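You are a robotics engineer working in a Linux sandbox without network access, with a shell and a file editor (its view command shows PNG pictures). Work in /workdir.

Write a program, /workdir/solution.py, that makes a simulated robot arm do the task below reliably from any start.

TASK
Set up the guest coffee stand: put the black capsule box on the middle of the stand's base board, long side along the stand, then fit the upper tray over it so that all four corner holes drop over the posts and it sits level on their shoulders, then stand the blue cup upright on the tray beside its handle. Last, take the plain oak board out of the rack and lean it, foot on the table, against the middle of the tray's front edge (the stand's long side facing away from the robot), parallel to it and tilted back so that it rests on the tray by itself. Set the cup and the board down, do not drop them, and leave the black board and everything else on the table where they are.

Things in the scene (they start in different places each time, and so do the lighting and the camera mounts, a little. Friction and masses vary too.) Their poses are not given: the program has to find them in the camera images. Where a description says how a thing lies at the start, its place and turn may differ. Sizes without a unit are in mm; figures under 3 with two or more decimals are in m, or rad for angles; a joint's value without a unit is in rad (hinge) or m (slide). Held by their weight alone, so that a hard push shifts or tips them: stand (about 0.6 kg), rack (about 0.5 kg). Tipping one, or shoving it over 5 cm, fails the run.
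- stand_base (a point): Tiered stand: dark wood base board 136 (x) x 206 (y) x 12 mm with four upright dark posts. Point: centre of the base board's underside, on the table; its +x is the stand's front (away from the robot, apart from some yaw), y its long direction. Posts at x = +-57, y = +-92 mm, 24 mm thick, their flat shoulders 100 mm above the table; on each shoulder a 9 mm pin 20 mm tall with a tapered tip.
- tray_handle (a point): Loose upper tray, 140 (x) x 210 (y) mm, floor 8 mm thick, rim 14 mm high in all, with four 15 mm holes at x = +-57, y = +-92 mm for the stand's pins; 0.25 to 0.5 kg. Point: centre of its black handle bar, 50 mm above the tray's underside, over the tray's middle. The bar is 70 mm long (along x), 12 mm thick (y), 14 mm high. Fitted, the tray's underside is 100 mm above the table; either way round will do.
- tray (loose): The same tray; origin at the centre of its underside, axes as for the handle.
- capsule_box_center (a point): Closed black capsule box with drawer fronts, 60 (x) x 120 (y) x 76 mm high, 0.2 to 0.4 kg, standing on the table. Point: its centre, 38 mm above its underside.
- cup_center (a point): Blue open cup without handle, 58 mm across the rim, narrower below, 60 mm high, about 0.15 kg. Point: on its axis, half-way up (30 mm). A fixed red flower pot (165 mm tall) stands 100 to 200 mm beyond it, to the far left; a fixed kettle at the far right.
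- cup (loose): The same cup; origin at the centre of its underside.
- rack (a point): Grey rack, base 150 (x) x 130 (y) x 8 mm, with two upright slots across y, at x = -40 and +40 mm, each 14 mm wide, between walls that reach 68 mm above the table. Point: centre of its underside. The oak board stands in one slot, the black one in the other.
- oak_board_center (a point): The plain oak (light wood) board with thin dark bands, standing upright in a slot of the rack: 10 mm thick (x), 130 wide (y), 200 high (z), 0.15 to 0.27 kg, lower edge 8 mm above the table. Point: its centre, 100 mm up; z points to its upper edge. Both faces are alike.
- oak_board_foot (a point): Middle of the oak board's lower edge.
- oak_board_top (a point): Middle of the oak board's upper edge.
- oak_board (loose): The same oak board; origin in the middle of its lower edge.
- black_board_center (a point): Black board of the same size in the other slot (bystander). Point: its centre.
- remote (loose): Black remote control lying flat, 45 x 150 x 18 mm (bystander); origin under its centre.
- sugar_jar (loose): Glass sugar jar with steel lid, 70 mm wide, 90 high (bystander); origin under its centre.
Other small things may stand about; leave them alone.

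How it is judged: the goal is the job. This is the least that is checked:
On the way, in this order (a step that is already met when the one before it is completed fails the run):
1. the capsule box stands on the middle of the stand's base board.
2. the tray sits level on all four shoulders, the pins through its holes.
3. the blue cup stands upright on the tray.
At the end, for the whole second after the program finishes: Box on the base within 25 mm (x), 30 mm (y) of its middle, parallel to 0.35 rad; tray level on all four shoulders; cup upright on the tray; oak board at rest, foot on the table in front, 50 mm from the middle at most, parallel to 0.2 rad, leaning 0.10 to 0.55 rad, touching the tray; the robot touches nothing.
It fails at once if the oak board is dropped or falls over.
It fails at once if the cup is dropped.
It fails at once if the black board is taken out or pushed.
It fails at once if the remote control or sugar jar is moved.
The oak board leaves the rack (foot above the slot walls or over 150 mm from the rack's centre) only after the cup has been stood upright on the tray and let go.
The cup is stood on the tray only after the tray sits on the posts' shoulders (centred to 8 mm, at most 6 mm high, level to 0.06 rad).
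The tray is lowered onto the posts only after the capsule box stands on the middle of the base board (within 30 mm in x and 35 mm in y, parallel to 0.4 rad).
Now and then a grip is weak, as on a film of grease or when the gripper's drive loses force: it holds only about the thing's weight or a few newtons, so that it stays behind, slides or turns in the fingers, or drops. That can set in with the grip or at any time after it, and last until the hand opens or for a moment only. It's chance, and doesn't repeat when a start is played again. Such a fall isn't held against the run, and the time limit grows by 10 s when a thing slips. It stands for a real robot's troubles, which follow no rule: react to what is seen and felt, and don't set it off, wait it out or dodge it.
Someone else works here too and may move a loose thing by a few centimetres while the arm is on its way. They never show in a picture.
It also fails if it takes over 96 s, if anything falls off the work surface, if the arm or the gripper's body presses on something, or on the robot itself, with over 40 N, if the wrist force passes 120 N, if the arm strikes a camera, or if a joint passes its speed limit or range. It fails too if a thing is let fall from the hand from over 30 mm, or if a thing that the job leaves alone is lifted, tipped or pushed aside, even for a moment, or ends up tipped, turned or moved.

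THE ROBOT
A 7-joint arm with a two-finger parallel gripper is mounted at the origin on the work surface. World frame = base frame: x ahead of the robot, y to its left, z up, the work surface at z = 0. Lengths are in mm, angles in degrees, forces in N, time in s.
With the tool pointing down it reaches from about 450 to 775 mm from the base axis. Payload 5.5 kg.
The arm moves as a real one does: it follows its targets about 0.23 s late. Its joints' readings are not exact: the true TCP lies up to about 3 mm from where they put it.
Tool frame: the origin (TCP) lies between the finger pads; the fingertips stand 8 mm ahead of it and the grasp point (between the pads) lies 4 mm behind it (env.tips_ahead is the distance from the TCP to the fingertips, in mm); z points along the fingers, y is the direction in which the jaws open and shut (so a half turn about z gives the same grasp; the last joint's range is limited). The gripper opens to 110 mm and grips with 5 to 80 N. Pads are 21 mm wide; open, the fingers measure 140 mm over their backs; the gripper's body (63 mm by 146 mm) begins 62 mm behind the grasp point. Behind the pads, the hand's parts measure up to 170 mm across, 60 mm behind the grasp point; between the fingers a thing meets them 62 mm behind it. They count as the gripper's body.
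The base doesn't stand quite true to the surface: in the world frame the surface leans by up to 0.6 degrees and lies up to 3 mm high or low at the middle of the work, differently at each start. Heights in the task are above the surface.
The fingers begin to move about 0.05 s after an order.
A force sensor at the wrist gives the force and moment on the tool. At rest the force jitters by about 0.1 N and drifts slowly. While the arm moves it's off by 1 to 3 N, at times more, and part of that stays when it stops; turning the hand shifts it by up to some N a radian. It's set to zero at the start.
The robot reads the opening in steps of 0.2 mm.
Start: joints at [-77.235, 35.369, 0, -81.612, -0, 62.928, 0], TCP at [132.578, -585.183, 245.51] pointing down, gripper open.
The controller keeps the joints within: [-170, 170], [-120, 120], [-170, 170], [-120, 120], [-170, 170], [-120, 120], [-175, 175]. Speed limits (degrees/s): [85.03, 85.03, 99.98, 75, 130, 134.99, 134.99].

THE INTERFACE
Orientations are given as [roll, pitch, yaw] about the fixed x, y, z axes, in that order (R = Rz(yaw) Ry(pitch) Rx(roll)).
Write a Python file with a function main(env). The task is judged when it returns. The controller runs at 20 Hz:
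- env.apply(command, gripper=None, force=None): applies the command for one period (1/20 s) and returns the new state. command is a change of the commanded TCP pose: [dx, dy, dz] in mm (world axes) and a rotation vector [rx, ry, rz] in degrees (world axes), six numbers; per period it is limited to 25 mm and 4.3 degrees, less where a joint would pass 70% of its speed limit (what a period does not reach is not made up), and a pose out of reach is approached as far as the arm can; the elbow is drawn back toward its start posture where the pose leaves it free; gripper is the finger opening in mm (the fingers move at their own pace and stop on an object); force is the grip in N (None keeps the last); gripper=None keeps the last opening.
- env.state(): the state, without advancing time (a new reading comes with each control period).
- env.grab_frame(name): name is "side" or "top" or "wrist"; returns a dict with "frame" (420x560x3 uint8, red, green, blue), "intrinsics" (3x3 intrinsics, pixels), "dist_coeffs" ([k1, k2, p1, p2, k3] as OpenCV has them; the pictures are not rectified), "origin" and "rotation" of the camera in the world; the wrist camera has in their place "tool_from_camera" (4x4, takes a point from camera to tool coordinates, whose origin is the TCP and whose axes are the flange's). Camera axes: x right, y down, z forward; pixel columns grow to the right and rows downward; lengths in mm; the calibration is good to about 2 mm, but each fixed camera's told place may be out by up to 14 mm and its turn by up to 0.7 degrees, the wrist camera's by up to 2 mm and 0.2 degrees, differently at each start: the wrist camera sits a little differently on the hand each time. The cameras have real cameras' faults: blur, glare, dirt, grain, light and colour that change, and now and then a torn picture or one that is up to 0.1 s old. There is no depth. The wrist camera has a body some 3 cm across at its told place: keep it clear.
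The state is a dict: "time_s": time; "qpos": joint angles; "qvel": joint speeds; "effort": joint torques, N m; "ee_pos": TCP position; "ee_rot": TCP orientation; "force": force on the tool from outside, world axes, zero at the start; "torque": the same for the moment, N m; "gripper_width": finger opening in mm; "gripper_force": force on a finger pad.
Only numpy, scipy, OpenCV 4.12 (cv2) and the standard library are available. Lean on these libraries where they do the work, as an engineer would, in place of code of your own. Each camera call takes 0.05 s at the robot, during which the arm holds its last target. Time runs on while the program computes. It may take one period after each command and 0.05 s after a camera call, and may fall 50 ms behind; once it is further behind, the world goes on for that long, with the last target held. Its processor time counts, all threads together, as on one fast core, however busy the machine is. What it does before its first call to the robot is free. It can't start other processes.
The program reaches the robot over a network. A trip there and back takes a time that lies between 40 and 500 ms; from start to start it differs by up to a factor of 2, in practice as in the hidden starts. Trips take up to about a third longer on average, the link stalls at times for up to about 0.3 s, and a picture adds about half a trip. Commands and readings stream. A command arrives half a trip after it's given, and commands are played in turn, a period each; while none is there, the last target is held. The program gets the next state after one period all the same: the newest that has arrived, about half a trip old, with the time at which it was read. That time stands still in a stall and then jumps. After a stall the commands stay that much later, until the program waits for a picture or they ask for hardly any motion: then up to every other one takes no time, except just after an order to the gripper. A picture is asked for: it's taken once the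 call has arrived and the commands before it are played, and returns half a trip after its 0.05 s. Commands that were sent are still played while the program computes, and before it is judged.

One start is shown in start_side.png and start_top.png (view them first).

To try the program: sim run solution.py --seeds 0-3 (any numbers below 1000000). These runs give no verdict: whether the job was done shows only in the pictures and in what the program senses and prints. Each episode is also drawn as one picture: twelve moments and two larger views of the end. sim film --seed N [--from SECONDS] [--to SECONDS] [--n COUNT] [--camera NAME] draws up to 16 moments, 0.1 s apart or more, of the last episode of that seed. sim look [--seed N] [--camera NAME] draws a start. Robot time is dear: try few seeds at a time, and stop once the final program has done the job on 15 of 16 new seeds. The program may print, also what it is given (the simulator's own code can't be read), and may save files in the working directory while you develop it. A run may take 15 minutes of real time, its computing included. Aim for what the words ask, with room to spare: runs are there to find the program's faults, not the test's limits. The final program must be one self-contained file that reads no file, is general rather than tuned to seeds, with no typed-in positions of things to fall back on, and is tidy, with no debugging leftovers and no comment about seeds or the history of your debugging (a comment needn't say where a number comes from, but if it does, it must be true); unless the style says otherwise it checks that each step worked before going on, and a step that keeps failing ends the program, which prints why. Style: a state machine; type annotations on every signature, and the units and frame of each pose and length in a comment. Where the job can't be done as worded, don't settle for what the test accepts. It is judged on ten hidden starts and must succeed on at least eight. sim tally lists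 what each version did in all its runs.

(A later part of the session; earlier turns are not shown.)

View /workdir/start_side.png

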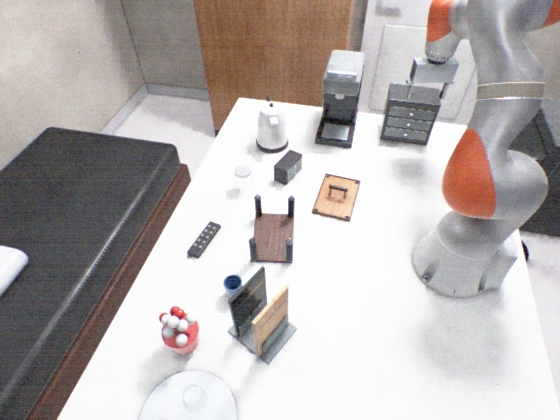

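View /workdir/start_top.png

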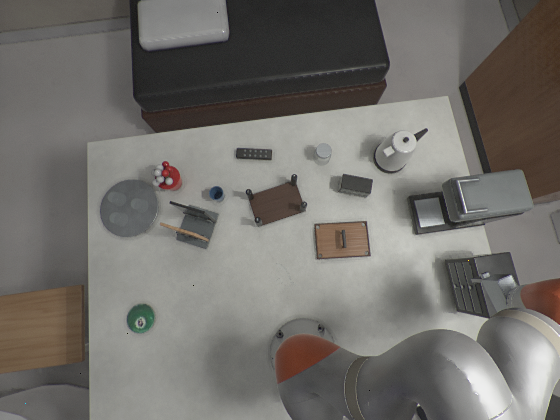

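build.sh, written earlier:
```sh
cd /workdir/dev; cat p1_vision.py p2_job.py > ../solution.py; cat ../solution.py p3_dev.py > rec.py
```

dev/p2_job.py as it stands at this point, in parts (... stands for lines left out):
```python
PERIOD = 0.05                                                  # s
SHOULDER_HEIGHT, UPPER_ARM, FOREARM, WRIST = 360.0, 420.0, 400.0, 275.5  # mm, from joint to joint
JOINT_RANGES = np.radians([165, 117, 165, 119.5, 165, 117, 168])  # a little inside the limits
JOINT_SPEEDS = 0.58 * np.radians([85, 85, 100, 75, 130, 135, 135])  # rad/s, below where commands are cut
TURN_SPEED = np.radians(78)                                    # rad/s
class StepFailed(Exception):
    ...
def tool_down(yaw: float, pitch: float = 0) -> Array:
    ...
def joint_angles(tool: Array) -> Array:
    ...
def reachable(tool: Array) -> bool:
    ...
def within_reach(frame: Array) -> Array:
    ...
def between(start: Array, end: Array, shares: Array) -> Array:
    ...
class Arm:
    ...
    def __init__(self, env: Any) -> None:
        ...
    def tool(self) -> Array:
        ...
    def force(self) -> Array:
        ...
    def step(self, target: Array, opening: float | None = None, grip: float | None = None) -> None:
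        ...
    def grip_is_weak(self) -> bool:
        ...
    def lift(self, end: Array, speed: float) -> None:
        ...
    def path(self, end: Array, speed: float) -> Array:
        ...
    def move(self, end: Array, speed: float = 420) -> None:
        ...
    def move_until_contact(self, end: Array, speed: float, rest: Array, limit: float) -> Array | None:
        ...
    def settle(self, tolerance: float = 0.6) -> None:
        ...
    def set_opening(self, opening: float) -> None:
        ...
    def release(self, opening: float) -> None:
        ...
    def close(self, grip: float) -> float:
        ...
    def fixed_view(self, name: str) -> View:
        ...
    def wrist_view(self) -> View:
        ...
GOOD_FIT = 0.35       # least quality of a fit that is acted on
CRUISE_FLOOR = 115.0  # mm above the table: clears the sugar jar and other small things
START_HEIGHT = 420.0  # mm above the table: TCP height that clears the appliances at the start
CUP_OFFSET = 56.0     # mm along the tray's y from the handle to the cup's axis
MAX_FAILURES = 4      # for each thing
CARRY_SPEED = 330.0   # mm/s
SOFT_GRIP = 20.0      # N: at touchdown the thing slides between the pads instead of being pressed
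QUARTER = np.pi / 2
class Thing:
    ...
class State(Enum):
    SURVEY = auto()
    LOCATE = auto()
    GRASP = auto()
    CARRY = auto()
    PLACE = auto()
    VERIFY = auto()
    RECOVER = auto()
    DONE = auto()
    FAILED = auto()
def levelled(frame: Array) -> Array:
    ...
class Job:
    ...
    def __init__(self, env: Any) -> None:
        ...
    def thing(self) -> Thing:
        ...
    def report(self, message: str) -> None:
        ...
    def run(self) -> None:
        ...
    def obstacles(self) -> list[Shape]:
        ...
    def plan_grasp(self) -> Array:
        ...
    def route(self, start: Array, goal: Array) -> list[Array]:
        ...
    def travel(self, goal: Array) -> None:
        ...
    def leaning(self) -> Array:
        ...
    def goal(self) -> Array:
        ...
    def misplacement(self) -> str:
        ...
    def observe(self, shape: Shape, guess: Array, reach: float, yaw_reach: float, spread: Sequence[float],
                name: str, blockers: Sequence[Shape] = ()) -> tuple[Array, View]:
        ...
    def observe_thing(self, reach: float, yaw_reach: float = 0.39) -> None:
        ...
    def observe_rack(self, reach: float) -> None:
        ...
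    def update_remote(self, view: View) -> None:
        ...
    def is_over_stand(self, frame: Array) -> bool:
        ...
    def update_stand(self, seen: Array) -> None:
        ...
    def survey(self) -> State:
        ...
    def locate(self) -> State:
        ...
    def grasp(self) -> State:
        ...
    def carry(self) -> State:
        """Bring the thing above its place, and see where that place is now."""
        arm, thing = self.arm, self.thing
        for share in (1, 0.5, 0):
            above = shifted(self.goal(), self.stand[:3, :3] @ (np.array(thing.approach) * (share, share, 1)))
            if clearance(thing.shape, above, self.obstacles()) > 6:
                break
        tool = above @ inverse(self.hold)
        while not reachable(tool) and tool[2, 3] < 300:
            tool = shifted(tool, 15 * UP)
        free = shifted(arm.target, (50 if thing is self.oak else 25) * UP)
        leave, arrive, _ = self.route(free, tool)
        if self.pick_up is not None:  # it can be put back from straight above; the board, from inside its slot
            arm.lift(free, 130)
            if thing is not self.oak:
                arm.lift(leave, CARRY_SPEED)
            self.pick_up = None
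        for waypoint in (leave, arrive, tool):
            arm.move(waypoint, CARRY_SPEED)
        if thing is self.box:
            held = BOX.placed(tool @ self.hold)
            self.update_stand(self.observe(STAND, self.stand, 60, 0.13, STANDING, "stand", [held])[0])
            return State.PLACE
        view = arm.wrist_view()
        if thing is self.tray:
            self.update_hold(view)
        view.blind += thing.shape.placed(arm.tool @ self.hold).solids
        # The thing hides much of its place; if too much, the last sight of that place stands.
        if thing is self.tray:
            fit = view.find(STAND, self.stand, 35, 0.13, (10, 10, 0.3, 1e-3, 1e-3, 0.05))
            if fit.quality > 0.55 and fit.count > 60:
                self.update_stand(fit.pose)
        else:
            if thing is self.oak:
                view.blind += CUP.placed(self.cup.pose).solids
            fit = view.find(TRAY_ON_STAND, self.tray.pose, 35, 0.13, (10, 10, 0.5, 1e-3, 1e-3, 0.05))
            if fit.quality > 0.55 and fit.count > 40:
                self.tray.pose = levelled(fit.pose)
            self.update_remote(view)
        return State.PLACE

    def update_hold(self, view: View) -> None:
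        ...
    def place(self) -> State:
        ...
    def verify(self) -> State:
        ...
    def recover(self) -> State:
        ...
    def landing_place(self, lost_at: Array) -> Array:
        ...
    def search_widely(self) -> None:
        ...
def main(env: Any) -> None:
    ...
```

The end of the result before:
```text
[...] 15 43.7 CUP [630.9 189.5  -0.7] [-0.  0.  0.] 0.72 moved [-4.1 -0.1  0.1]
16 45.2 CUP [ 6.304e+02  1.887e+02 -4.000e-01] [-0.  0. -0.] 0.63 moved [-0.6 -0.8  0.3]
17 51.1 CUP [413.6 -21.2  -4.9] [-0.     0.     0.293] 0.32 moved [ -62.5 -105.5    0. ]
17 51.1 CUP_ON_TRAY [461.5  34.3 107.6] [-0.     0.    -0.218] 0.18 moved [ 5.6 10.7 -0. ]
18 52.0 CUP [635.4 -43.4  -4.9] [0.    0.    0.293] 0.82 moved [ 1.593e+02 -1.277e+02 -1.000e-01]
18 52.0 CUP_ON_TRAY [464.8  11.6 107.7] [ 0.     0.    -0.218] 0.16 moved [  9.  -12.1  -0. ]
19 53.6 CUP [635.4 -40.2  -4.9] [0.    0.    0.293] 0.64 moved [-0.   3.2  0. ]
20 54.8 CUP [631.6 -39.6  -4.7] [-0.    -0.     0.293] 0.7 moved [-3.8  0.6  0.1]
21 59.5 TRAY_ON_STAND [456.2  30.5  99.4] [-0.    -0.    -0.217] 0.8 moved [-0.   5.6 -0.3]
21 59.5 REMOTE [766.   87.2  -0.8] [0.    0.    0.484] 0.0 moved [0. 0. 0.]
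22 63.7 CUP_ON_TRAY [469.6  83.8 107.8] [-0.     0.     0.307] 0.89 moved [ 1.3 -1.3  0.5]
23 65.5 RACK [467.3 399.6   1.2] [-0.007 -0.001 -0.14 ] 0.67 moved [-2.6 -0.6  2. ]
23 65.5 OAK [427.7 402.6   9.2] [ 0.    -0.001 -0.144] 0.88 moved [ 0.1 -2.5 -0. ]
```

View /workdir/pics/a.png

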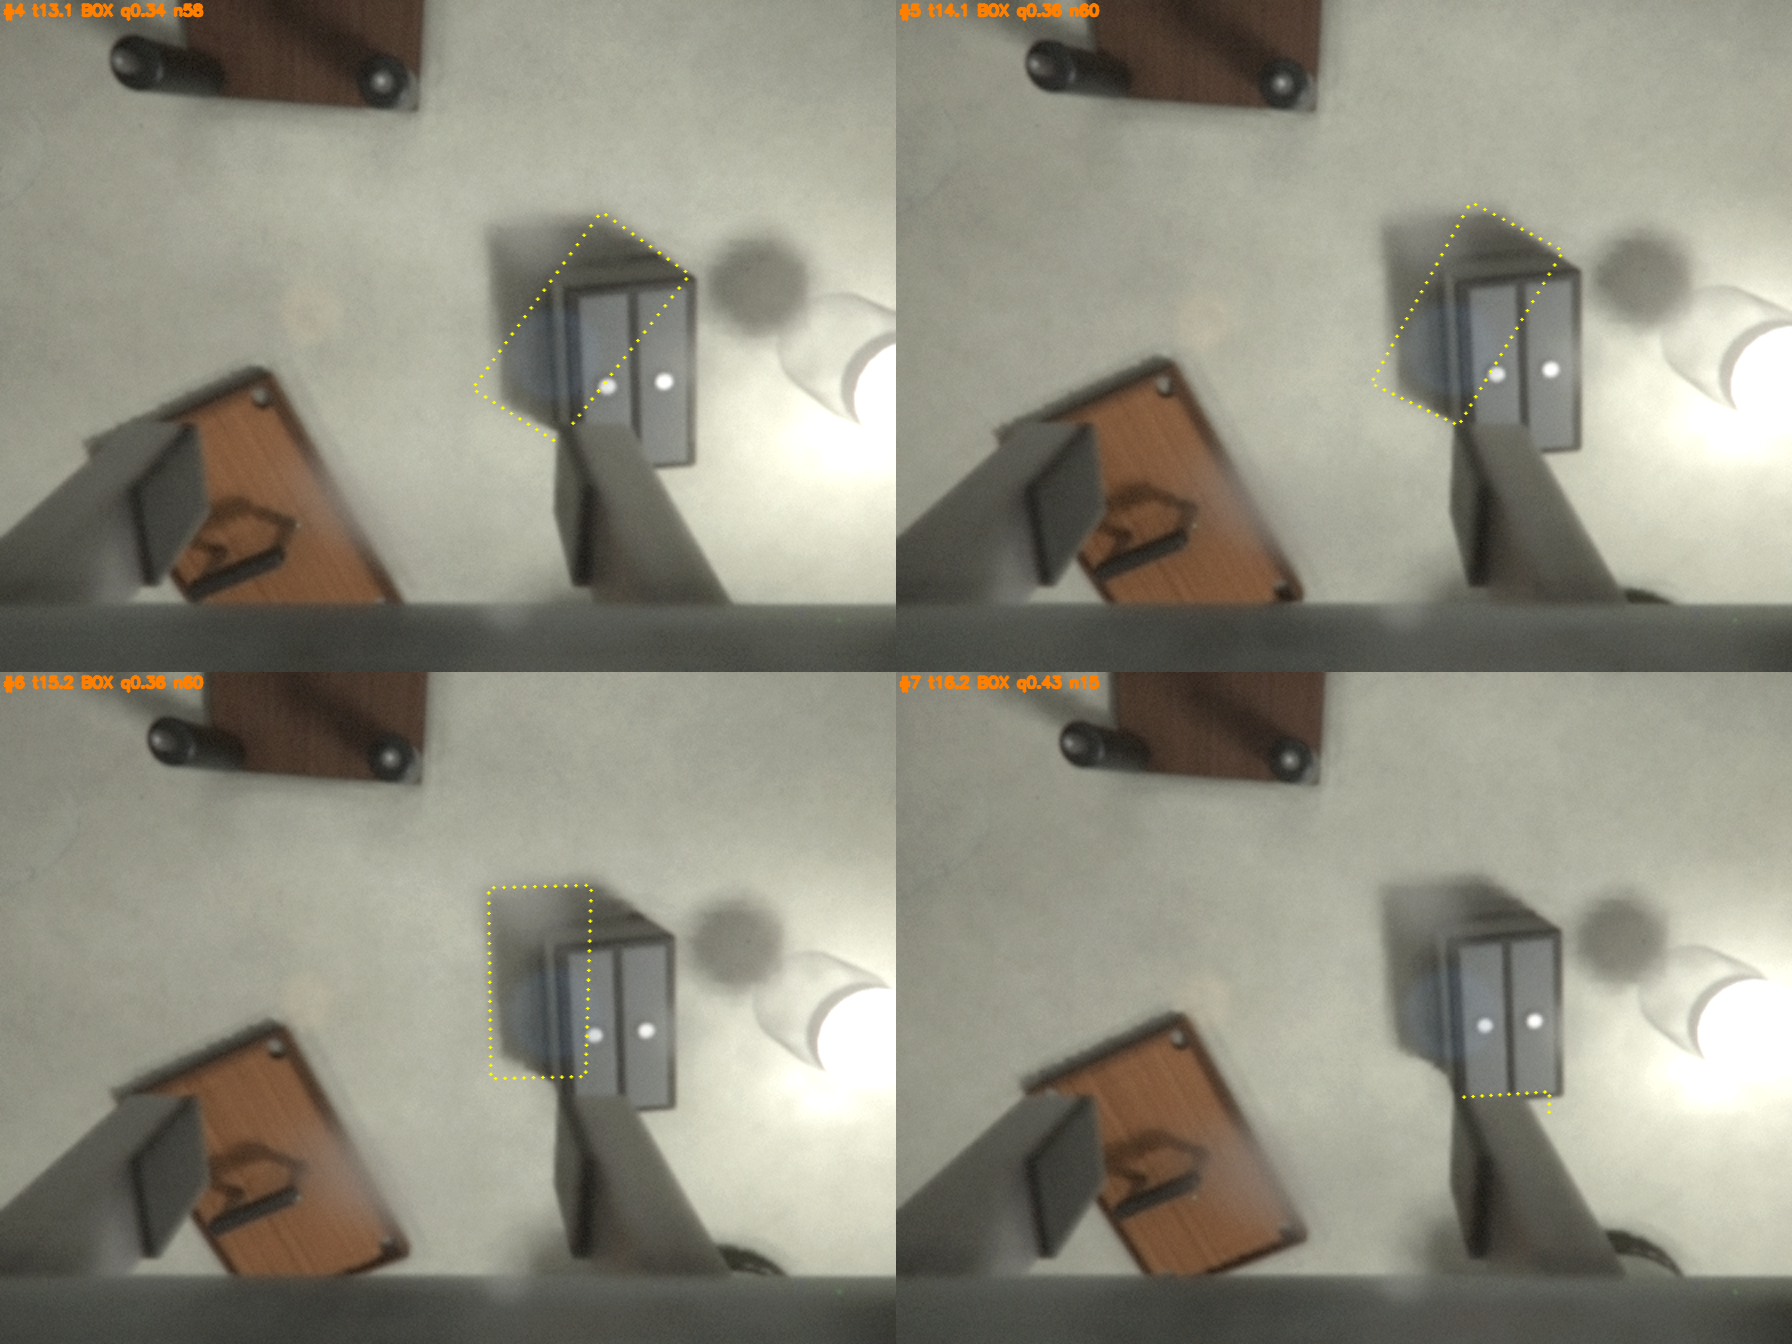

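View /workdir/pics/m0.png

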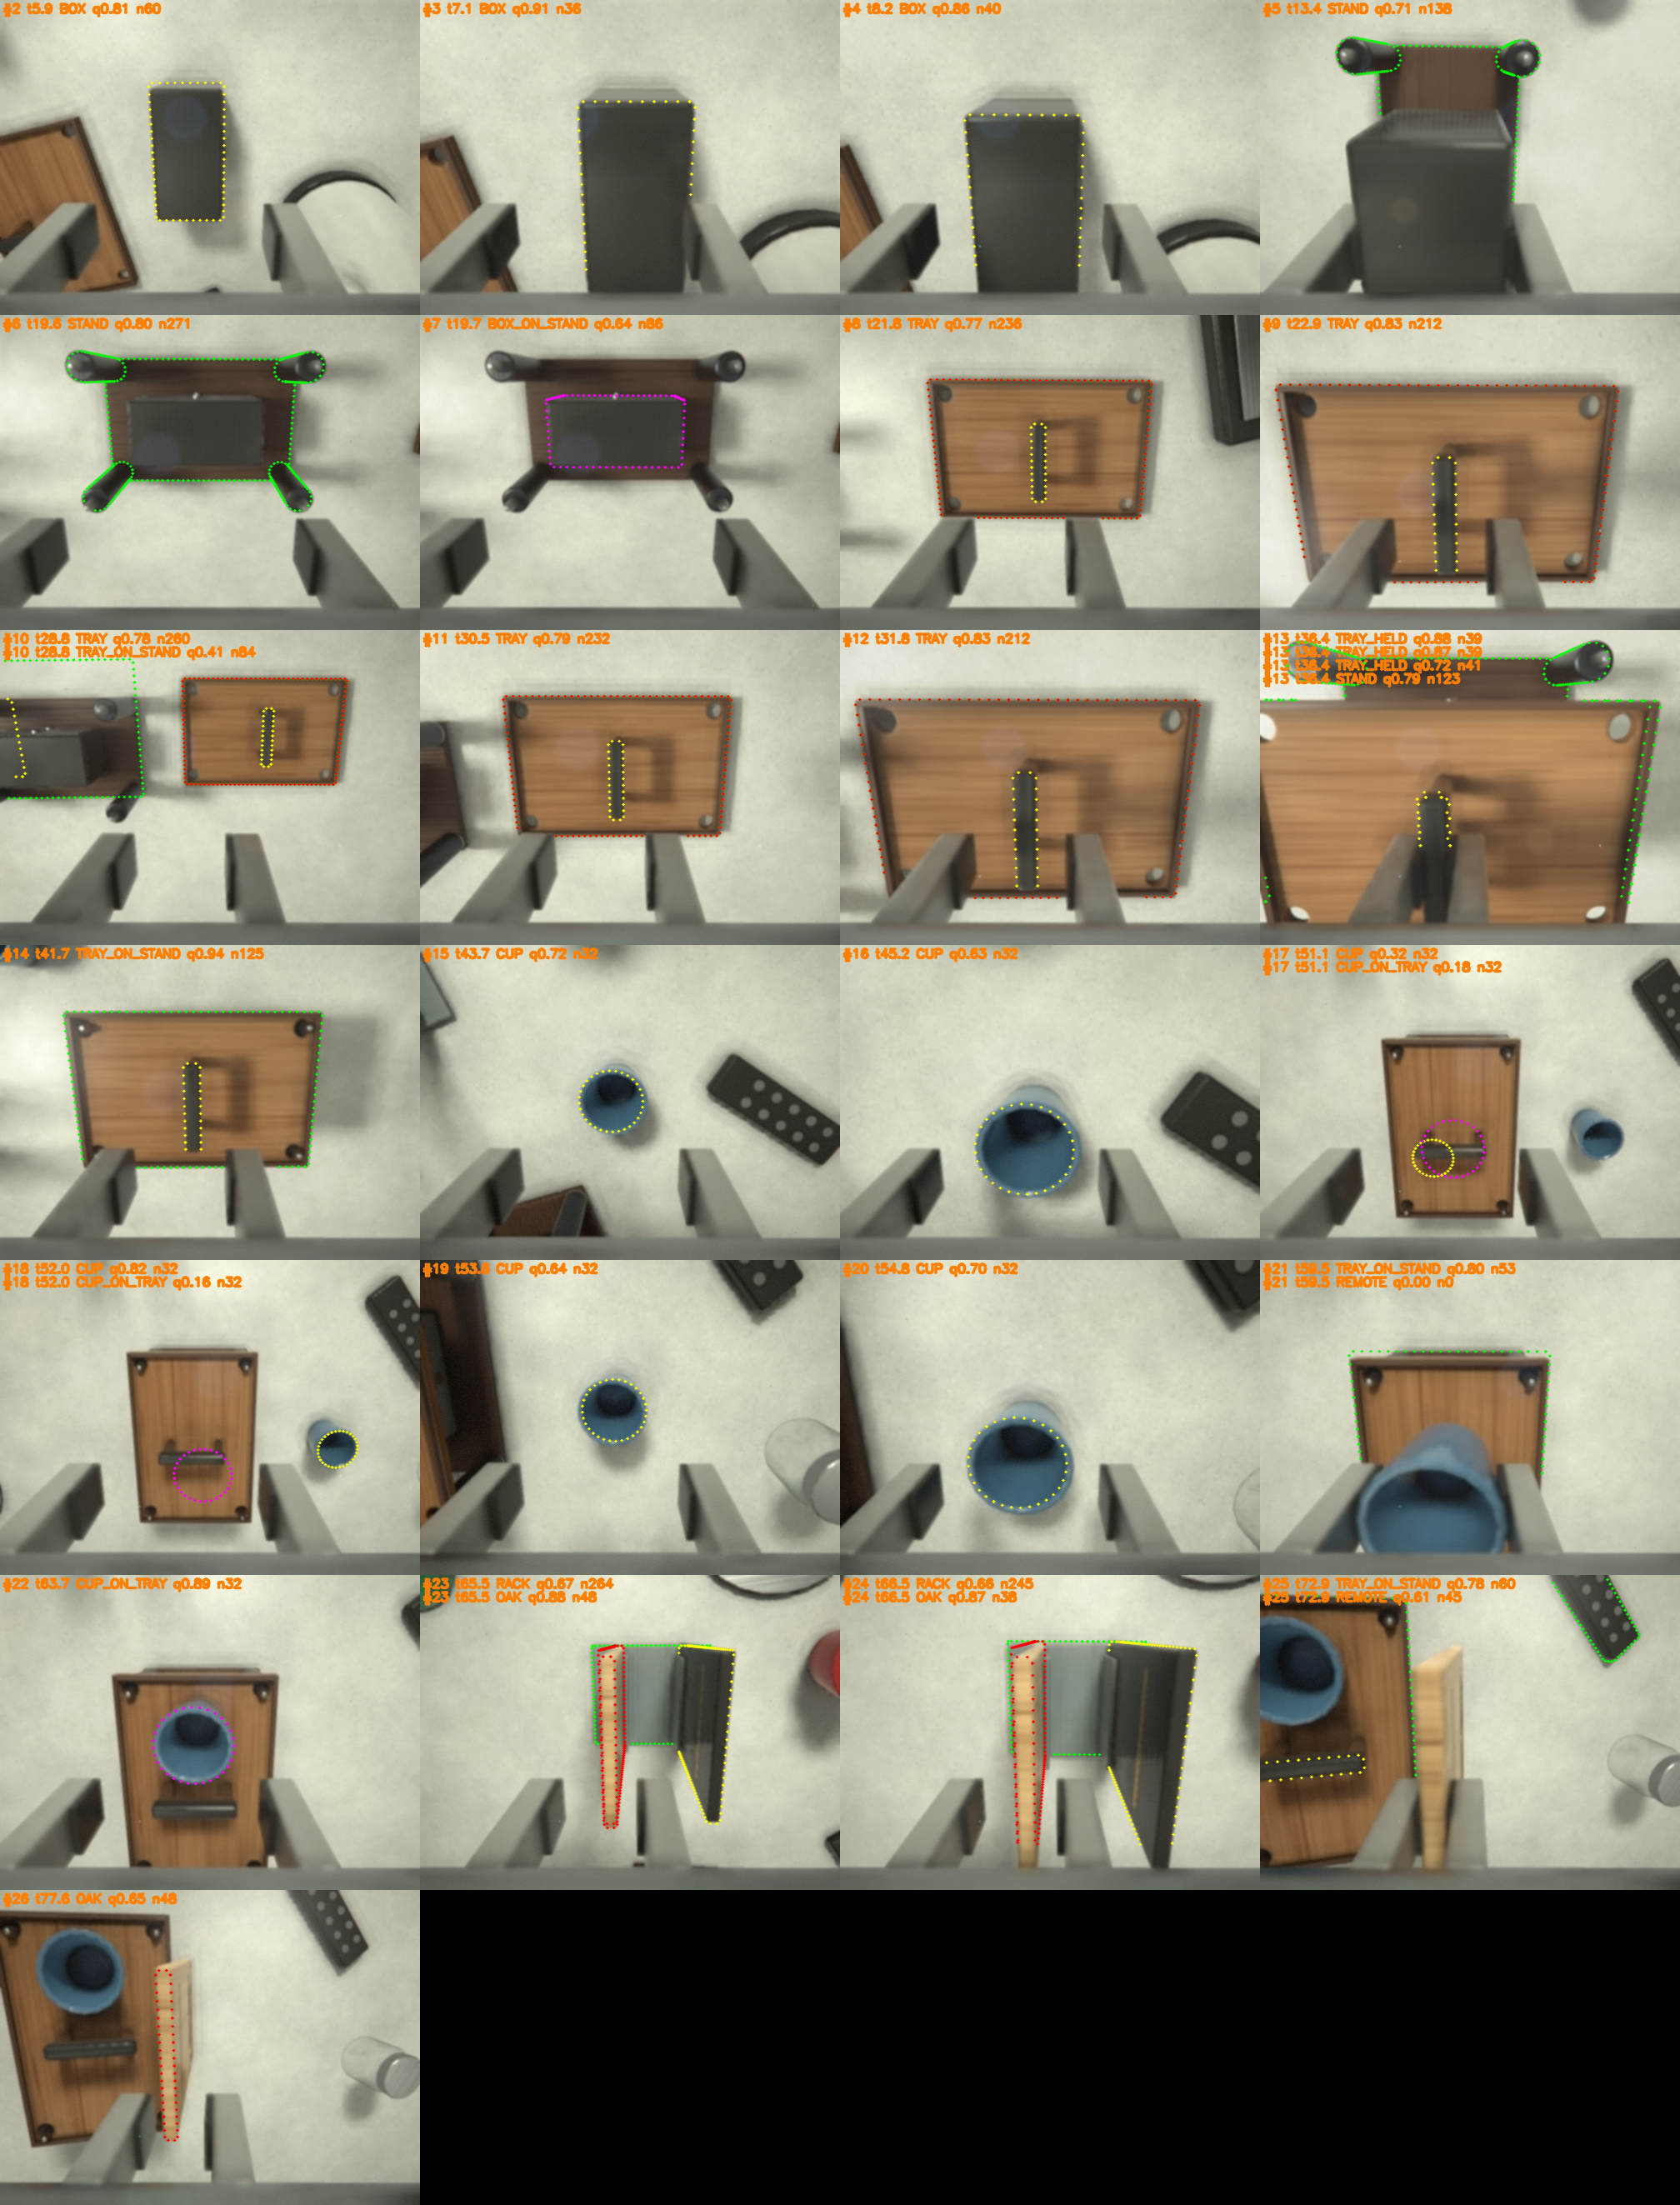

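```bash
cd /workdir/dev; python3 - <<'E'
s=open('p2_job.py').read()
s=s.replace('''            if fit.quality > 0.55 and fit.count > 40:
''','''            # From above the cup's place, the base peeping out behind the tray blurs small shifts.
            if fit.quality > 0.55 and fit.count > 40 and (thing is self.oak or apart(fit.pose, self.tray.pose) > 10):
''')
open('p2_job.py','w').write(s)
E
sh build.sh; (cat rec.py; echo "FAULTS={'pins':1}"; cat p4_fault.py) > f1.py; cd ..; sim run dev/f1.py --seeds 28; cat dev/p2_job.py
```

```text
seed 28: ran (67.92 s, 1.58 s of it while the program computed)
  peaks (forces smoothed over 0.04 s; joint_speed as a share of its limit): {'wrist_N': 38.87, 'joint_speed': 0.59}
  printed:
     15.8 s  box: touched down -2.2 mm from the expected height
       at box [-0.9  1.2 11.6] -0.003 0.0
     19.3 s  box: in place
     29.9 s  tray: touched down +21.0 mm from the expected height
     29.9 s  tray: PLACE failed: it stands on the pins
     33.2 s  tray: touched down +18.3 mm from the expected height
     33.2 s  tray: PLACE failed: it stands on the pins
     37.7 s  tray: touched down +0.7 mm from the expected height
       at tray [  1.    2.2 101.7] 0.002 0.01
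     39.7 s  tray: in place
     50.6 s  cup: touched down -3.4 mm from the expected height
       at cup [-1.4 54.5  8.1] -0.0 0.0
     52.7 s  cup: in place
     63.8 s  oak board: touched down -0.2 mm from the expected height
       at oak board [ 53.4   3.3 194.6] -0.001 0.248
     66.5 s  oak board: in place
     66.5 s  the stand is set up
    cpu 5.9 BOX:0.64 BOX:0.73 STAND:0.63 STAND:0.76 BOX_ON_STAND:0.51 TRAY:0.71 TRAY:0.80 TRAY_HELD:0.82 TRAY_HELD:0.73 TRAY_HELD:0.72 STAND:0.80 TRAY_HELD:0.82 TRAY_HELD:0.82 TRAY_HELD:0.73 STAND:0.80 TRAY_HELD:0.82 TRAY_HELD:0.81 TRAY_HELD:0.74 STAND:0.80 TRAY_ON_STAND:0.90 CUP:0.71 CUP:0.50 TRAY_ON_STAND:0.65 REMOTE:0.92 CUP_ON_TRAY:0.94 RACK:0.40 OAK:0.81 RACK:0.49 OAK:0.68 TRAY_ON_STAND:0.79 REMOTE:0.67 OAK:0.47
    /workdir/data/run_311518.pkl
seed 28 drawn, picture: /workdir/pics/film_66_28.png
1 run

# --------------------------------------------------------------------------------------------- arm

PERIOD = 0.05                                                  # s
SHOULDER_HEIGHT, UPPER_ARM, FOREARM, WRIST = 360.0, 420.0, 400.0, 275.5  # mm, from joint to joint
JOINT_RANGES = np.radians([165, 117, 165, 119.5, 165, 117, 168])  # a little inside the limits
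JOINT_SPEEDS = 0.58 * np.radians([85, 85, 100, 75, 130, 135, 135])  # rad/s, below where commands are cut
TURN_SPEED = np.radians(78)                                    # rad/s


class StepFailed(Exception):
    """A step did not work out; the state machine may try again."""


def tool_down(yaw: float, pitch: float = 0) -> Array:
    """Tool orientation with the fingers down, turned by yaw and tipped about the jaws' axis (rad)."""
    return pose(rotvec=(0, 0, yaw)) @ pose(rotvec=(0, pitch, 0)) @ pose(rotvec=(np.pi, 0, 0))


def joint_angles(tool: Array) -> Array:
    """Joint angles (rad) for a world pose of the tool with the elbow up; NaN if out of reach."""
    x, y, z = tool[:3, 3] - WRIST * tool[:3, 2] - SHOULDER_HEIGHT * UP
    span = np.linalg.norm([x, y, z])
    if span > 0.985 * (UPPER_ARM + FOREARM):
        return np.full(7, np.nan)
    base = np.arctan2(y, x)
    elbow = np.arccos((span ** 2 - UPPER_ARM ** 2 - FOREARM ** 2) / (2 * UPPER_ARM * FOREARM))
    shoulder = np.arctan2(np.hypot(x, y), z) - np.arcsin(FOREARM * np.sin(elbow) / span)
    hand = (pose(rotvec=(0, 0, base)) @ pose(rotvec=(0, shoulder + elbow, 0))).T @ tool
    return np.array([base, shoulder, 0, -elbow, np.arctan2(hand[1, 2], hand[0, 2]), tilt_of(hand),
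                     np.arctan2(hand[2, 1], -hand[2, 0])])


def reachable(tool: Array) -> bool:
    return bool(np.all(np.abs(joint_angles(tool)) < JOINT_RANGES))


def within_reach(frame: Array) -> Array:
    """The place (x, y in mm, world frame) nearest to a world pose that the tool can easily be above."""
    radius = np.linalg.norm(frame[:2, 3])
    return frame[:2, 3] * np.clip(radius, 440, 720) / radius


def between(start: Array, end: Array, shares: Array) -> Array:
    """World poses of the tool along a straight line, turning the way that the last joint allows."""
    angles = Rotation.from_matrix([start[:3, :3], end[:3, :3]]).as_euler("xyz")
    angles[:, 0] %= 2 * np.pi
    for row, frame in zip(angles, (start, end)):
        bearing = np.arctan2(frame[1, 3], frame[0, 3])
        row[2] = bearing + (row[2] - bearing) % (2 * np.pi)
    poses = np.tile(np.eye(4), (len(shares), 1, 1))
    poses[:, :3, :3] = Rotation.from_euler("xyz", angles[0] + np.outer(shares, angles[1] - angles[0])).as_matrix()
    poses[:, :3, 3] = start[:3, 3] + np.outer(shares, end[:3, 3] - start[:3, 3])
    return poses


class Arm:
    """Smooth straight moves, guarded moves, the gripper and the cameras."""

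    def __init__(self, env: Any) -> None:
        self.env = env
        self.state = env.state()
        self.target = self.tool                # world pose last commanded
        self.opening = 110.0                   # mm, last commanded
        self.grip = 0.0                        # N, last commanded
        self.held_width: float | None = None   # mm, while a thing is held

    @property
    def tool(self) -> Array:
        """Measured world pose of the tool."""
        return pose_from_rpy(self.state["ee_pos"], self.state["ee_rot"])

    @property
    def force(self) -> Array:
        """Force on the tool (N, world axes)."""
        return np.array(self.state["force"])

    def step(self, target: Array, opening: float | None = None, grip: float | None = None) -> None:
        """One control period toward a world pose, with an opening (mm) and grip (N) if given."""
        command = np.r_[target[:3, 3] - self.target[:3, 3], np.degrees(turn_between(self.target, target))]
        self.state = self.env.apply(command, gripper=opening, force=grip)
        self.target, self.grip = target, grip or self.grip
        if self.held_width is not None and self.state["gripper_width"] < self.held_width - 5:
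            self.held_width = None
            raise StepFailed("it slipped out of the fingers")

    @property
    def grip_is_weak(self) -> bool:
        return self.held_width is not None and self.state["gripper_force"] < 0.6 * self.grip

    def lift(self, end: Array, speed: float) -> None:
        """Move to a world pose at a speed (mm/s), but stop if the grip is felt to weaken."""
        for target in self.path(end, speed):
            self.step(target)
            if self.grip_is_weak:
                raise StepFailed(f"the grip fell to {self.state['gripper_force']:.1f} N")

    def path(self, end: Array, speed: float) -> Array:
        """World poses, one per period, to a world pose at up to a speed (mm/s)."""
        if np.allclose(self.target, end, atol=1e-3):
            return np.empty((0, 4, 4))
        shares = np.linspace(0, 1, 9)
        knots = between(self.target, end, shares)
        joints = np.abs(np.diff([joint_angles(knot) for knot in knots], axis=0))
        times = np.max(np.nan_to_num(joints) / JOINT_SPEEDS, axis=1)
        times = np.maximum(times, max(distance(knots[0], knots[1]) / speed, 1e-4,
                                      np.linalg.norm(turn_between(knots[0], knots[1])) / TURN_SPEED))
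        clock = np.r_[0, np.cumsum(times)]
        progress = np.interp(np.arange(0, clock[-1] + PERIOD, PERIOD), clock, shares)
        ramp = int(np.clip(clock[-1] / PERIOD, 2, 6))
        return between(self.target, end, np.cumsum(np.convolve(np.diff(progress), np.ones(ramp) / ramp)))

    def move(self, end: Array, speed: float = 420) -> None:
        """Move in a straight line to a world pose at up to a speed (mm/s)."""
        for target in self.path(end, speed):
            self.step(target)

    def move_until_contact(self, end: Array, speed: float, rest: Array, limit: float) -> Array | None:
        """Move until the force against the motion is limit (N) above rest (N, world axes).

        Returns the tool's world pose at contact, or None without contact.
        """
        ahead = (end - self.target)[:3, 3] / max(distance(end, self.target), 1e-6)
        targets = list(self.path(end, speed))
        for index, target in enumerate(targets + [end] * 16):
            self.step(target)
            if (rest - self.force) @ ahead > limit:
                contact = self.tool
                rest_at = shifted(contact, ahead * min(0.1 * speed, 3))
                count = int(distance(self.target, rest_at) / 12) + 1  # the commands have run ahead
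                for back in between(self.target, rest_at, np.arange(1, count + 1) / count):
                    self.step(back)
                return contact
            if index >= len(targets) and distance(self.tool, end) < speed / 30:
                break
        return None

    def settle(self, tolerance: float = 0.6) -> None:
        """Wait until the tool is within tolerance (mm) of its target; make up for lost commands."""
        goal, still = self.target, 0
        for _ in range(50):
            if distance(self.tool, goal) + 150 * np.linalg.norm(turn_between(self.tool, goal)) < tolerance:
                return
            before, time = self.tool, self.state["time_s"]
            self.step(goal)
            if self.state["time_s"] > time:
                creep = distance(before, self.tool) + 150 * np.linalg.norm(turn_between(before, self.tool))
                still = still + 1 if creep < 0.06 else 0
            if still >= 8:
                if distance(self.tool, goal) < 1.5 and np.linalg.norm(turn_between(self.tool, goal)) < 0.01:
                    return
                self.target, still = self.tool, 0
                self.move(goal, 150)
        raise StepFailed("the arm does not reach its target")

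    def set_opening(self, opening: float) -> None:
        """Order an opening (mm) without waiting for it."""
        self.held_width, self.opening = None, opening
        self.step(self.target, opening)

    def release(self, opening: float) -> None:
        """Open the fingers to an opening (mm) and wait for them."""
        self.set_opening(opening)
        for _ in range(40):
            if self.state["gripper_width"] > opening - 2.5:
                return
            self.step(self.target)
        raise StepFailed("the fingers do not open")

    def close(self, grip: float) -> float:
        """Close with a force (N); returns the width (mm) at which the fingers stop."""
        self.step(self.target, 0.0, grip)
        widths = {}
        for _ in range(50):
            self.step(self.target)
            widths[self.state["time_s"]] = self.state["gripper_width"]
            recent = list(widths.values())[-3:]
            if len(recent) == 3 and np.ptp(recent) < 0.5 and recent[-1] < self.opening - 2:
                break
        return float(self.state["gripper_width"])

    def fixed_view(self, name: str) -> View:
        picture = self.env.grab_frame(name)
        return View(picture, pose_from_rpy(picture["origin"], picture["rotation"]))

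    def wrist_view(self) -> View:
        """Picture from the wrist camera, taken at rest; self.tool is then the pose it was taken at."""
        self.settle(1.2)
        picture = self.env.grab_frame("wrist")
        self.step(self.target)
        hand = (fingers_shape(self.state["gripper_width"]) + BODY_IN_VIEW).placed(self.tool)
        return View(picture, self.tool @ picture["tool_from_camera"], hand.solids)


# --------------------------------------------------------------------------------------------- job

GOOD_FIT = 0.35       # least quality of a fit that is acted on
CRUISE_FLOOR = 115.0  # mm above the table: clears the sugar jar and other small things
START_HEIGHT = 420.0  # mm above the table: TCP height that clears the appliances at the start
CUP_OFFSET = 56.0     # mm along the tray's y from the handle to the cup's axis
MAX_FAILURES = 4      # for each thing
CARRY_SPEED = 330.0   # mm/s
SOFT_GRIP = 20.0      # N: at touchdown the thing slides between the pads instead of being pressed
QUARTER = np.pi / 2


@dataclass
class Thing:
    """A thing to be moved and how it is gripped; heights are in mm in its own frame."""
    name: str
    shape: Shape
    top: float                 # upper side of the part that is gripped
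    grasp_height: float        # of the TCP
    width: float               # mm between the pads when gripped
    opening: float             # mm, to get around it
    grip: float                # N
    yaws: Sequence[float]      # rad, of the tool in its frame, the preferred ones first
    approach: Sequence[float]  # mm, stand axes: from its place to where it is brought first
    pose: Array                # world pose, as last seen


class State(Enum):
    SURVEY = auto()
    LOCATE = auto()
    GRASP = auto()
    CARRY = auto()
    PLACE = auto()
    VERIFY = auto()
    RECOVER = auto()
    DONE = auto()
    FAILED = auto()


def levelled(frame: Array) -> Array:
    """The pose without tilt and, as all things here allow, half turned to face away from the robot."""
    return upright(frame[:3, 3], wrap(yaw_of(frame), np.pi))


class Job:
    """Takes box, tray, cup and board in turn through LOCATE, GRASP, CARRY, PLACE and VERIFY."""

    def __init__(self, env: Any) -> None:
        self.arm = Arm(env)
        unknown = np.full((4, 4), np.nan)
        across = (3 * QUARTER, QUARTER)
        around = sorted(np.arange(24) * np.pi / 12, key=lambda yaw: abs(yaw - 2.7 * QUARTER))
        self.box = Thing("box", BOX, BOX_HEIGHT, 56, 60, 80, 40, across, (0, 0, 130), unknown)
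        self.tray = Thing("tray", TRAY, HANDLE + 7, 43, 12, 44, 50, (np.pi,), (-36, 0, 48), unknown)
        self.cup = Thing("cup", CUP, CUP_HEIGHT, 38, 57, 76, 30, around, (0, 0, 65), unknown)
        self.oak = Thing("oak board", OAK, BOARD_HEIGHT, 181, 10, 36, 45, across, (15, 0, 60), unknown)
        self.todo = [self.box, self.tray, self.cup, self.oak]
        # World poses of the things that are not carried.
        self.stand = self.rack = unknown
        self.remote: Array | None = None
        self.fixtures: list[Shape] = []  # room taken up by pot and kettle, world frame
        self.oak_side = 1.0
        self.hold = np.eye(4)            # pose of the held thing in the tool frame
        self.nudge = np.zeros(3)         # mm, world axes: correction felt when the tray met the pins
        self.carrying = False
        self.pick_up: Array | None = None  # world pose of the tool at the grasp, until it moves off sideways
        self.bias_known = False
        self.failures = 0

    @property
    def thing(self) -> Thing:
        return self.todo[0]

    def report(self, message: str) -> None:
        print(f"{self.arm.state['time_s']:5.1f} s  {message}")

    def run(self) -> None:
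        handlers: dict[State, Callable[[], State]] = {
            State.SURVEY: self.survey, State.LOCATE: self.locate, State.GRASP: self.grasp,
            State.CARRY: self.carry, State.PLACE: self.place, State.VERIFY: self.verify,
            State.RECOVER: self.recover}
        state = State.SURVEY
        while state in handlers:
            try:
                state = handlers[state]()
            except StepFailed as failure:
                self.failures += 1
                self.report(f"{self.thing.name}: {state.name} failed: {failure}")
                if self.failures > MAX_FAILURES:
                    state = State.FAILED
< truncated lines 309-422 >
...: float = 0.39) -> None:
        """Update the current thing's pose, looking within reach (mm, rad) of where it was."""
        thing, height = self.thing, (inverse(self.stand) @ self.thing.pose)[2, 3]
        if thing is self.oak and tilt_of(thing.pose) < 0.1:
            self.observe_rack(reach)
        elif thing is self.oak:
            thing.pose = self.observe(OAK, thing.pose, reach, 0, LEANING, thing.name, self.obstacles())[0]
        elif thing is self.tray and height > SHOULDER / 2:
            thing.pose = self.observe(TRAY_ON_STAND, thing.pose, reach, 0.13, ASKEW, thing.name)[0]
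        elif thing is self.cup:
            shape = CUP_ON_TRAY if height > SHOULDER / 2 else CUP
            thing.pose = levelled(self.observe(shape, thing.pose, reach, 0, ROUND, thing.name)[0])
        else:
            shape = BOX_ON_STAND if thing is self.box and self.is_over_stand(thing.pose) else thing.shape
            thing.pose = levelled(self.observe(shape, thing.pose, reach, yaw_reach, STANDING, thing.name)[0])

    def observe_rack(self, reach: float) -> None:
        """Update the poses of the rack and of the oak board, which has some play in its slot."""
        rack, slot = rack_shape(self.oak_side), oak_slot(self.oak_side)
        seen, view = self.observe(rack + OAK_ROUGH.placed(slot), self.rack, reach, 0.13, STANDING, "rack")
        self.rack = levelled(seen)
        view.blind += rack.placed(self.rack).solids
        fit = view.find(OAK, self.rack @ slot, 8, 0, (2, 10, 1, 1e-3, 0.01, 0.02))
        if fit.quality < GOOD_FIT:
            raise StepFailed("the oak board is not seen in its slot")
        self.oak.pose = fit.pose

    def update_remote(self, view: View) -> None:
        """Take the remote control's pose from a wrist picture if it happens to show well."""
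        if self.remote is not None:
            view.blind += TRAY.placed(self.tray.pose).solids
            fit = view.find(REMOTE, self.remote, 15, 0, FLAT)
            if fit.quality > 0.6 and fit.count > 35:
                self.remote = fit.pose

    def is_over_stand(self, frame: Array) -> bool:
        x, y = (inverse(self.stand) @ frame)[:2, 3]
        return abs(x) < 60 and abs(y) < 95

    def update_stand(self, seen: Array) -> None:
        """Take the stand's world pose from the wrist camera; the first time, that tells how far
        the fixed camera is out, and the things that only it has seen are moved along."""
        if not self.bias_known:
            self.bias_known = True
            bias = pose((seen - self.stand)[:3, 3])
            self.rack, self.fixtures = bias @ self.rack, [shape.placed(bias) for shape in self.fixtures]
            self.remote = None if self.remote is None else bias @ self.remote
            for thing in self.todo[1:]:
                thing.pose = bias @ thing.pose
        self.stand = levelled(seen)

    # States

    def survey(self) -> State:
        """Find everything roughly with the fixed cameras, then leave the parking place."""
        survey = Survey(self.arm.fixed_view("top"), self.arm.fixed_view("side"))
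        racks = [rack_shape(side) + OAK_ROUGH.placed(oak_slot(side)) for side in (-1, 1)]
        wanted = {"stand": ([STAND], Cue((DARK, WARM), 10, 110), 0.65),
                  "tray": ([TRAY_ROUGH], Cue((WARM,), 10, 110), QUARTER),
                  "pot": ([POT], Cue((RED,), 80, 70), 0),
                  "cup": ([CUP_ROUGH], Cue((BLUE, BLUE, NOT_RED), 60, 40), 0),
                  "rack": (racks, Cue((DARK,), 50, 110), 0.65),
                  "box": ([BOX_ROUGH], Cue((DARK,), 50, 60, 460), QUARTER),
                  "remote": ([REMOTE], Cue((DARK,), 15, 45), QUARTER),
                  "kettle": ([KETTLE], Cue((DARK,), 10, 45), 0)}
        found = {}
        for name, description in wanted.items():
            index, fit = survey.discover(*description)
            if fit.quality > (0.35 if name == "pot" else 0.45):
                found[name] = levelled(fit.pose)
            elif name not in ("pot", "remote", "kettle"):
                raise StepFailed(f"the {name} is not found by the fixed cameras")
            if name == "rack":
                self.oak_side = (-1.0, 1.0)[index]
        self.stand, self.rack, self.remote = found["stand"], found["rack"], found.get("remote")
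        self.box.pose, self.tray.pose, self.cup.pose = found["box"], found["tray"], found["cup"]
        self.oak.pose = self.rack @ oak_slot(self.oak_side)
        self.fixtures = [shape.placed(found[name]) for name, shape in
                         (("pot", POT_SPACE), ("kettle", KETTLE_SPACE)) if name in found]
        self.arm.move(shifted(self.arm.target, (START_HEIGHT - self.arm.target[2, 3]) * UP))
        self.arm.move(shifted(tool_down(np.pi), (*self.tray.pose[:2, 3], START_HEIGHT)))
        self.failures = 0
        return State.LOCATE

    def locate(self) -> State:
        """Look at the thing from above."""
        self.arm.set_opening(self.thing.opening)
        self.travel(shifted(self.plan_grasp(), (110 if self.thing is self.oak else 150) * UP))
        self.observe_thing(80)
        return State.GRASP if self.misplacement() else State.VERIFY

    def grasp(self) -> State:
        """Look again from just above the thing, as it may have been moved, and grip it."""
        arm, thing = self.arm, self.thing
        standoff = pose((0, 0, thing.top - thing.grasp_height + 30))
        tool = self.plan_grasp()
        for _ in range(3):
            above = thing.pose @ standoff @ inverse(thing.pose) @ tool
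            if np.linalg.norm(turn_between(arm.target, above)) > 0.1 or apart(arm.target, above) > 12:
                self.travel(above)
            arm.move(above)
            before = thing.pose
            self.observe_thing(55)
            if distance(before, thing.pose) < 10 and abs(yaw_of(before) - yaw_of(thing.pose)) < 0.1:
                break
            self.report(f"{thing.name}: {distance(before, thing.pose):.0f} mm from where it was")
            tool = self.plan_grasp()
        else:
            raise StepFailed("it does not stay in one place")
        self.hold = inverse(tool) @ before
        tool, rest = thing.pose @ inverse(self.hold), arm.force
        arm.move(thing.pose @ standoff @ inverse(self.hold), 100)
        if arm.move_until_contact(tool, 70, rest, 8) is not None:
            raise StepFailed("the fingers met something on the way down")
        arm.settle(1.5)
        width = arm.close(thing.grip)
        if abs(width - thing.width) > 4.5:
            raise StepFailed(f"the fingers closed to {width:.1f} mm instead of {thing.width:.0f} mm")
        arm.held_width, self.carrying, self.pick_up = width, True, tool
        return State.CARRY

    def carry(self) -> State:
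        """Bring the thing above its place, and see where that place is now."""
        arm, thing = self.arm, self.thing
        for share in (1, 0.5, 0):
            above = shifted(self.goal(), self.stand[:3, :3] @ (np.array(thing.approach) * (share, share, 1)))
            if clearance(thing.shape, above, self.obstacles()) > 6:
                break
        tool = above @ inverse(self.hold)
        while not reachable(tool) and tool[2, 3] < 300:
            tool = shifted(tool, 15 * UP)
        free = shifted(arm.target, (50 if thing is self.oak else 25) * UP)
        leave, arrive, _ = self.route(free, tool)
        if self.pick_up is not None:  # it can be put back from straight above; the board, from inside its slot
            arm.lift(free, 130)
            if thing is not self.oak:
                arm.lift(leave, CARRY_SPEED)
            self.pick_up = None
        for waypoint in (leave, arrive, tool):
            arm.move(waypoint, CARRY_SPEED)
        if thing is self.box:
            held = BOX.placed(tool @ self.hold)
            self.update_stand(self.observe(STAND, self.stand, 60, 0.13, STANDING, "stand", [held])[0])
            return State.PLACE
        view = arm.wrist_view()
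        if thing is self.tray:
            self.update_hold(view)
        view.blind += thing.shape.placed(arm.tool @ self.hold).solids
        # The thing hides much of its place; if too much, the last sight of that place stands.
        if thing is self.tray:
            fit = view.find(STAND, self.stand, 35, 0.13, (10, 10, 0.3, 1e-3, 1e-3, 0.05))
            if fit.quality > 0.55 and fit.count > 60:
                self.update_stand(fit.pose)
        else:
            if thing is self.oak:
                view.blind += CUP.placed(self.cup.pose).solids
            fit = view.find(TRAY_ON_STAND, self.tray.pose, 35, 0.13, (10, 10, 0.5, 1e-3, 1e-3, 0.05))
            # From above the cup's place, the base peeping out behind the tray blurs small shifts.
            if fit.quality > 0.55 and fit.count > 40 and (thing is self.oak or apart(fit.pose, self.tray.pose) > 10):
                self.tray.pose = levelled(fit.pose)
            self.update_remote(view)
        return State.PLACE

    def update_hold(self, view: View) -> None:
        """See how the tray sits in the hand; it may have slid toward the fingertips."""
        best = Fit(self.arm.tool @ self.hold, 0.55, 0)
        for slide in (0, 7, 14):
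            fit = view.refine(TRAY_HELD, self.arm.tool @ shifted(self.hold, slide * UP), HELD)
            if fit.quality > best.quality + 0.03:
                best = fit
        self.hold = inverse(self.arm.tool) @ best.pose

    def place(self) -> State:
        """Lower the thing until it is felt to stand, and let it go."""
        arm, thing = self.arm, self.thing
        goal, rest = self.goal(), arm.force
        if thing is self.oak:  # it comes down in its own plane, a little clear of the tray
            goal = goal @ pose(rotvec=(0, 0.035, 0))
        if thing is self.tray:
            goal = shifted(goal, self.nudge)
        tool, axis = goal @ inverse(self.hold), goal[:3, 2]
        arm.move(shifted(tool, axis * (arm.target[2, 3] - tool[2, 3]) / axis[2]), 150)
        slow_from = PIN_TOP - SHOULDER + 5 if thing is self.tray else 8
        contact = arm.move_until_contact(shifted(tool, slow_from * axis), 110, rest, 8)
        weak = arm.grip_is_weak
        if contact is None:
            arm.step(arm.target, grip=None if weak else SOFT_GRIP)
            contact = arm.move_until_contact(shifted(tool, -(3 if weak else 14) * axis), 16, rest, 4)
        if contact is None:
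            if not (weak or arm.grip_is_weak):
                raise StepFailed("nothing is felt under it")
            contact = arm.tool  # too weak a grip to feel the touchdown; the next look decides
        early = float((contact - tool)[:3, 3] @ axis)
        self.report(f"{thing.name}: touched down {early:+.1f} mm from the expected height")
        if thing is self.tray and early > 10.5:
            push = (arm.force - rest) * (1, 1, 0)  # a tapered pin pushes the tray the way it should go
            self.nudge = self.nudge + 2.5 * push / max(np.linalg.norm(push), 3.0)
            raise StepFailed("it stands on the pins")
        if thing is self.oak:
            arm.move(goal @ pose(rotvec=(0, -0.027, 0)) @ inverse(goal) @ arm.target, 20)
            arm.settle(1.0)
        thing.pose, self.carrying = self.goal(), False
        arm.release(26 if thing is self.oak else thing.opening)
        arm.move(shifted(arm.target, 45 * axis), 200)
        return State.VERIFY

    def verify(self) -> State:
        """Look at the thing in its place before going on to the next."""
        arm, thing = self.arm, self.thing
        arm.move(shifted(arm.target, 70 * UP))
        if thing is self.box:
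            arm.set_opening(110)
            arm.move(self.stand @ shifted(tool_down(np.pi), (-25, 0, 240)))
            self.update_stand(self.observe(STAND, self.stand, 30, 0, STANDING, "stand", [BOX.placed(thing.pose)])[0])
        self.observe_thing(25, 0.13)
        if fault := self.misplacement():
            raise StepFailed(fault)
        self.report(f"{thing.name}: in place")
        if thing is self.tray:
            thing.pose = levelled(thing.pose)
        self.todo.pop(0)
        self.failures = 0
        return State.LOCATE if self.todo else State.DONE

    def recover(self) -> State:
        """Go back to carrying if the thing is still held; if not, find out where it has got to."""
        arm, thing = self.arm, self.thing
        if arm.held_width is not None and self.pick_up is None:
            arm.step(arm.target, grip=thing.grip)
            return State.CARRY
        if arm.held_width is not None:  # set it back down and grip it anew
            arm.held_width, self.carrying = None, False
            arm.move_until_contact(self.pick_up, 130, arm.force, 10)
            arm.settle(3)
            arm.release(thing.opening)
            return State.LOCATE
        if self.carrying:
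            self.carrying = False
            thing.pose = self.landing_place(arm.tool @ self.hold)
        arm.release(thing.opening)
        arm.move(shifted(arm.target, max(0, thing.pose[2, 3] + thing.top + 60 - arm.target[2, 3]) * UP), 200)
        if thing is not self.oak:
            self.travel(shifted(tool_down(yaw_of(arm.target)), (*within_reach(thing.pose), 290 + 20 * self.failures)))
            self.search_widely()
        return State.LOCATE

    def landing_place(self, lost_at: Array) -> Array:
        """Likeliest world pose of the current thing after it left the hand at a world pose."""
        if apart(lost_at, self.thing.pose) < 20:
            return self.thing.pose
        if self.thing is self.oak:
            return self.goal() if distance(lost_at, self.goal()) < 100 else self.thing.pose
        height = (self.goal() if self.is_over_stand(lost_at) else self.stand)[2, 3]
        return levelled(shifted(lost_at, (height - lost_at[2, 3]) * UP))

    def search_widely(self) -> None:
        """Look for the current thing around its last pose, both on the table and on the stand."""
        thing, view = self.thing, self.arm.wrist_view()
        yaw_reach, spread = (0, ROUND) if thing is self.cup else (0.78, STANDING)
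        on_table = levelled(shifted(thing.pose, (self.stand[2, 3] - thing.pose[2, 3]) * UP))
        fit = view.find(thing.shape, on_table, 100 + 30 * self.failures, yaw_reach, spread)
        fits = [] if self.is_over_stand(fit.pose) else [fit]
        if distance(on_table, self.stand) < 200:
            shape = BOX_ON_STAND if thing is self.box else CUP_ON_TRAY if thing is self.cup else TRAY_ON_STAND
            middle = shifted(self.stand, (self.goal()[2, 3] - self.stand[2, 3]) * UP)
            fits.append(view.find(shape, middle, 90, yaw_reach, ASKEW if thing is self.tray else spread))
        best = max(fits, key=lambda fit: fit.quality, default=None)
        if best is None or best.quality < 0.45 or best.count < 25:
            raise StepFailed("it is not seen standing anywhere near; it may have fallen over")
        thing.pose = best.pose


def main(env: Any) -> None:
    cv2.setNumThreads(1)
    Job(env).run()
```

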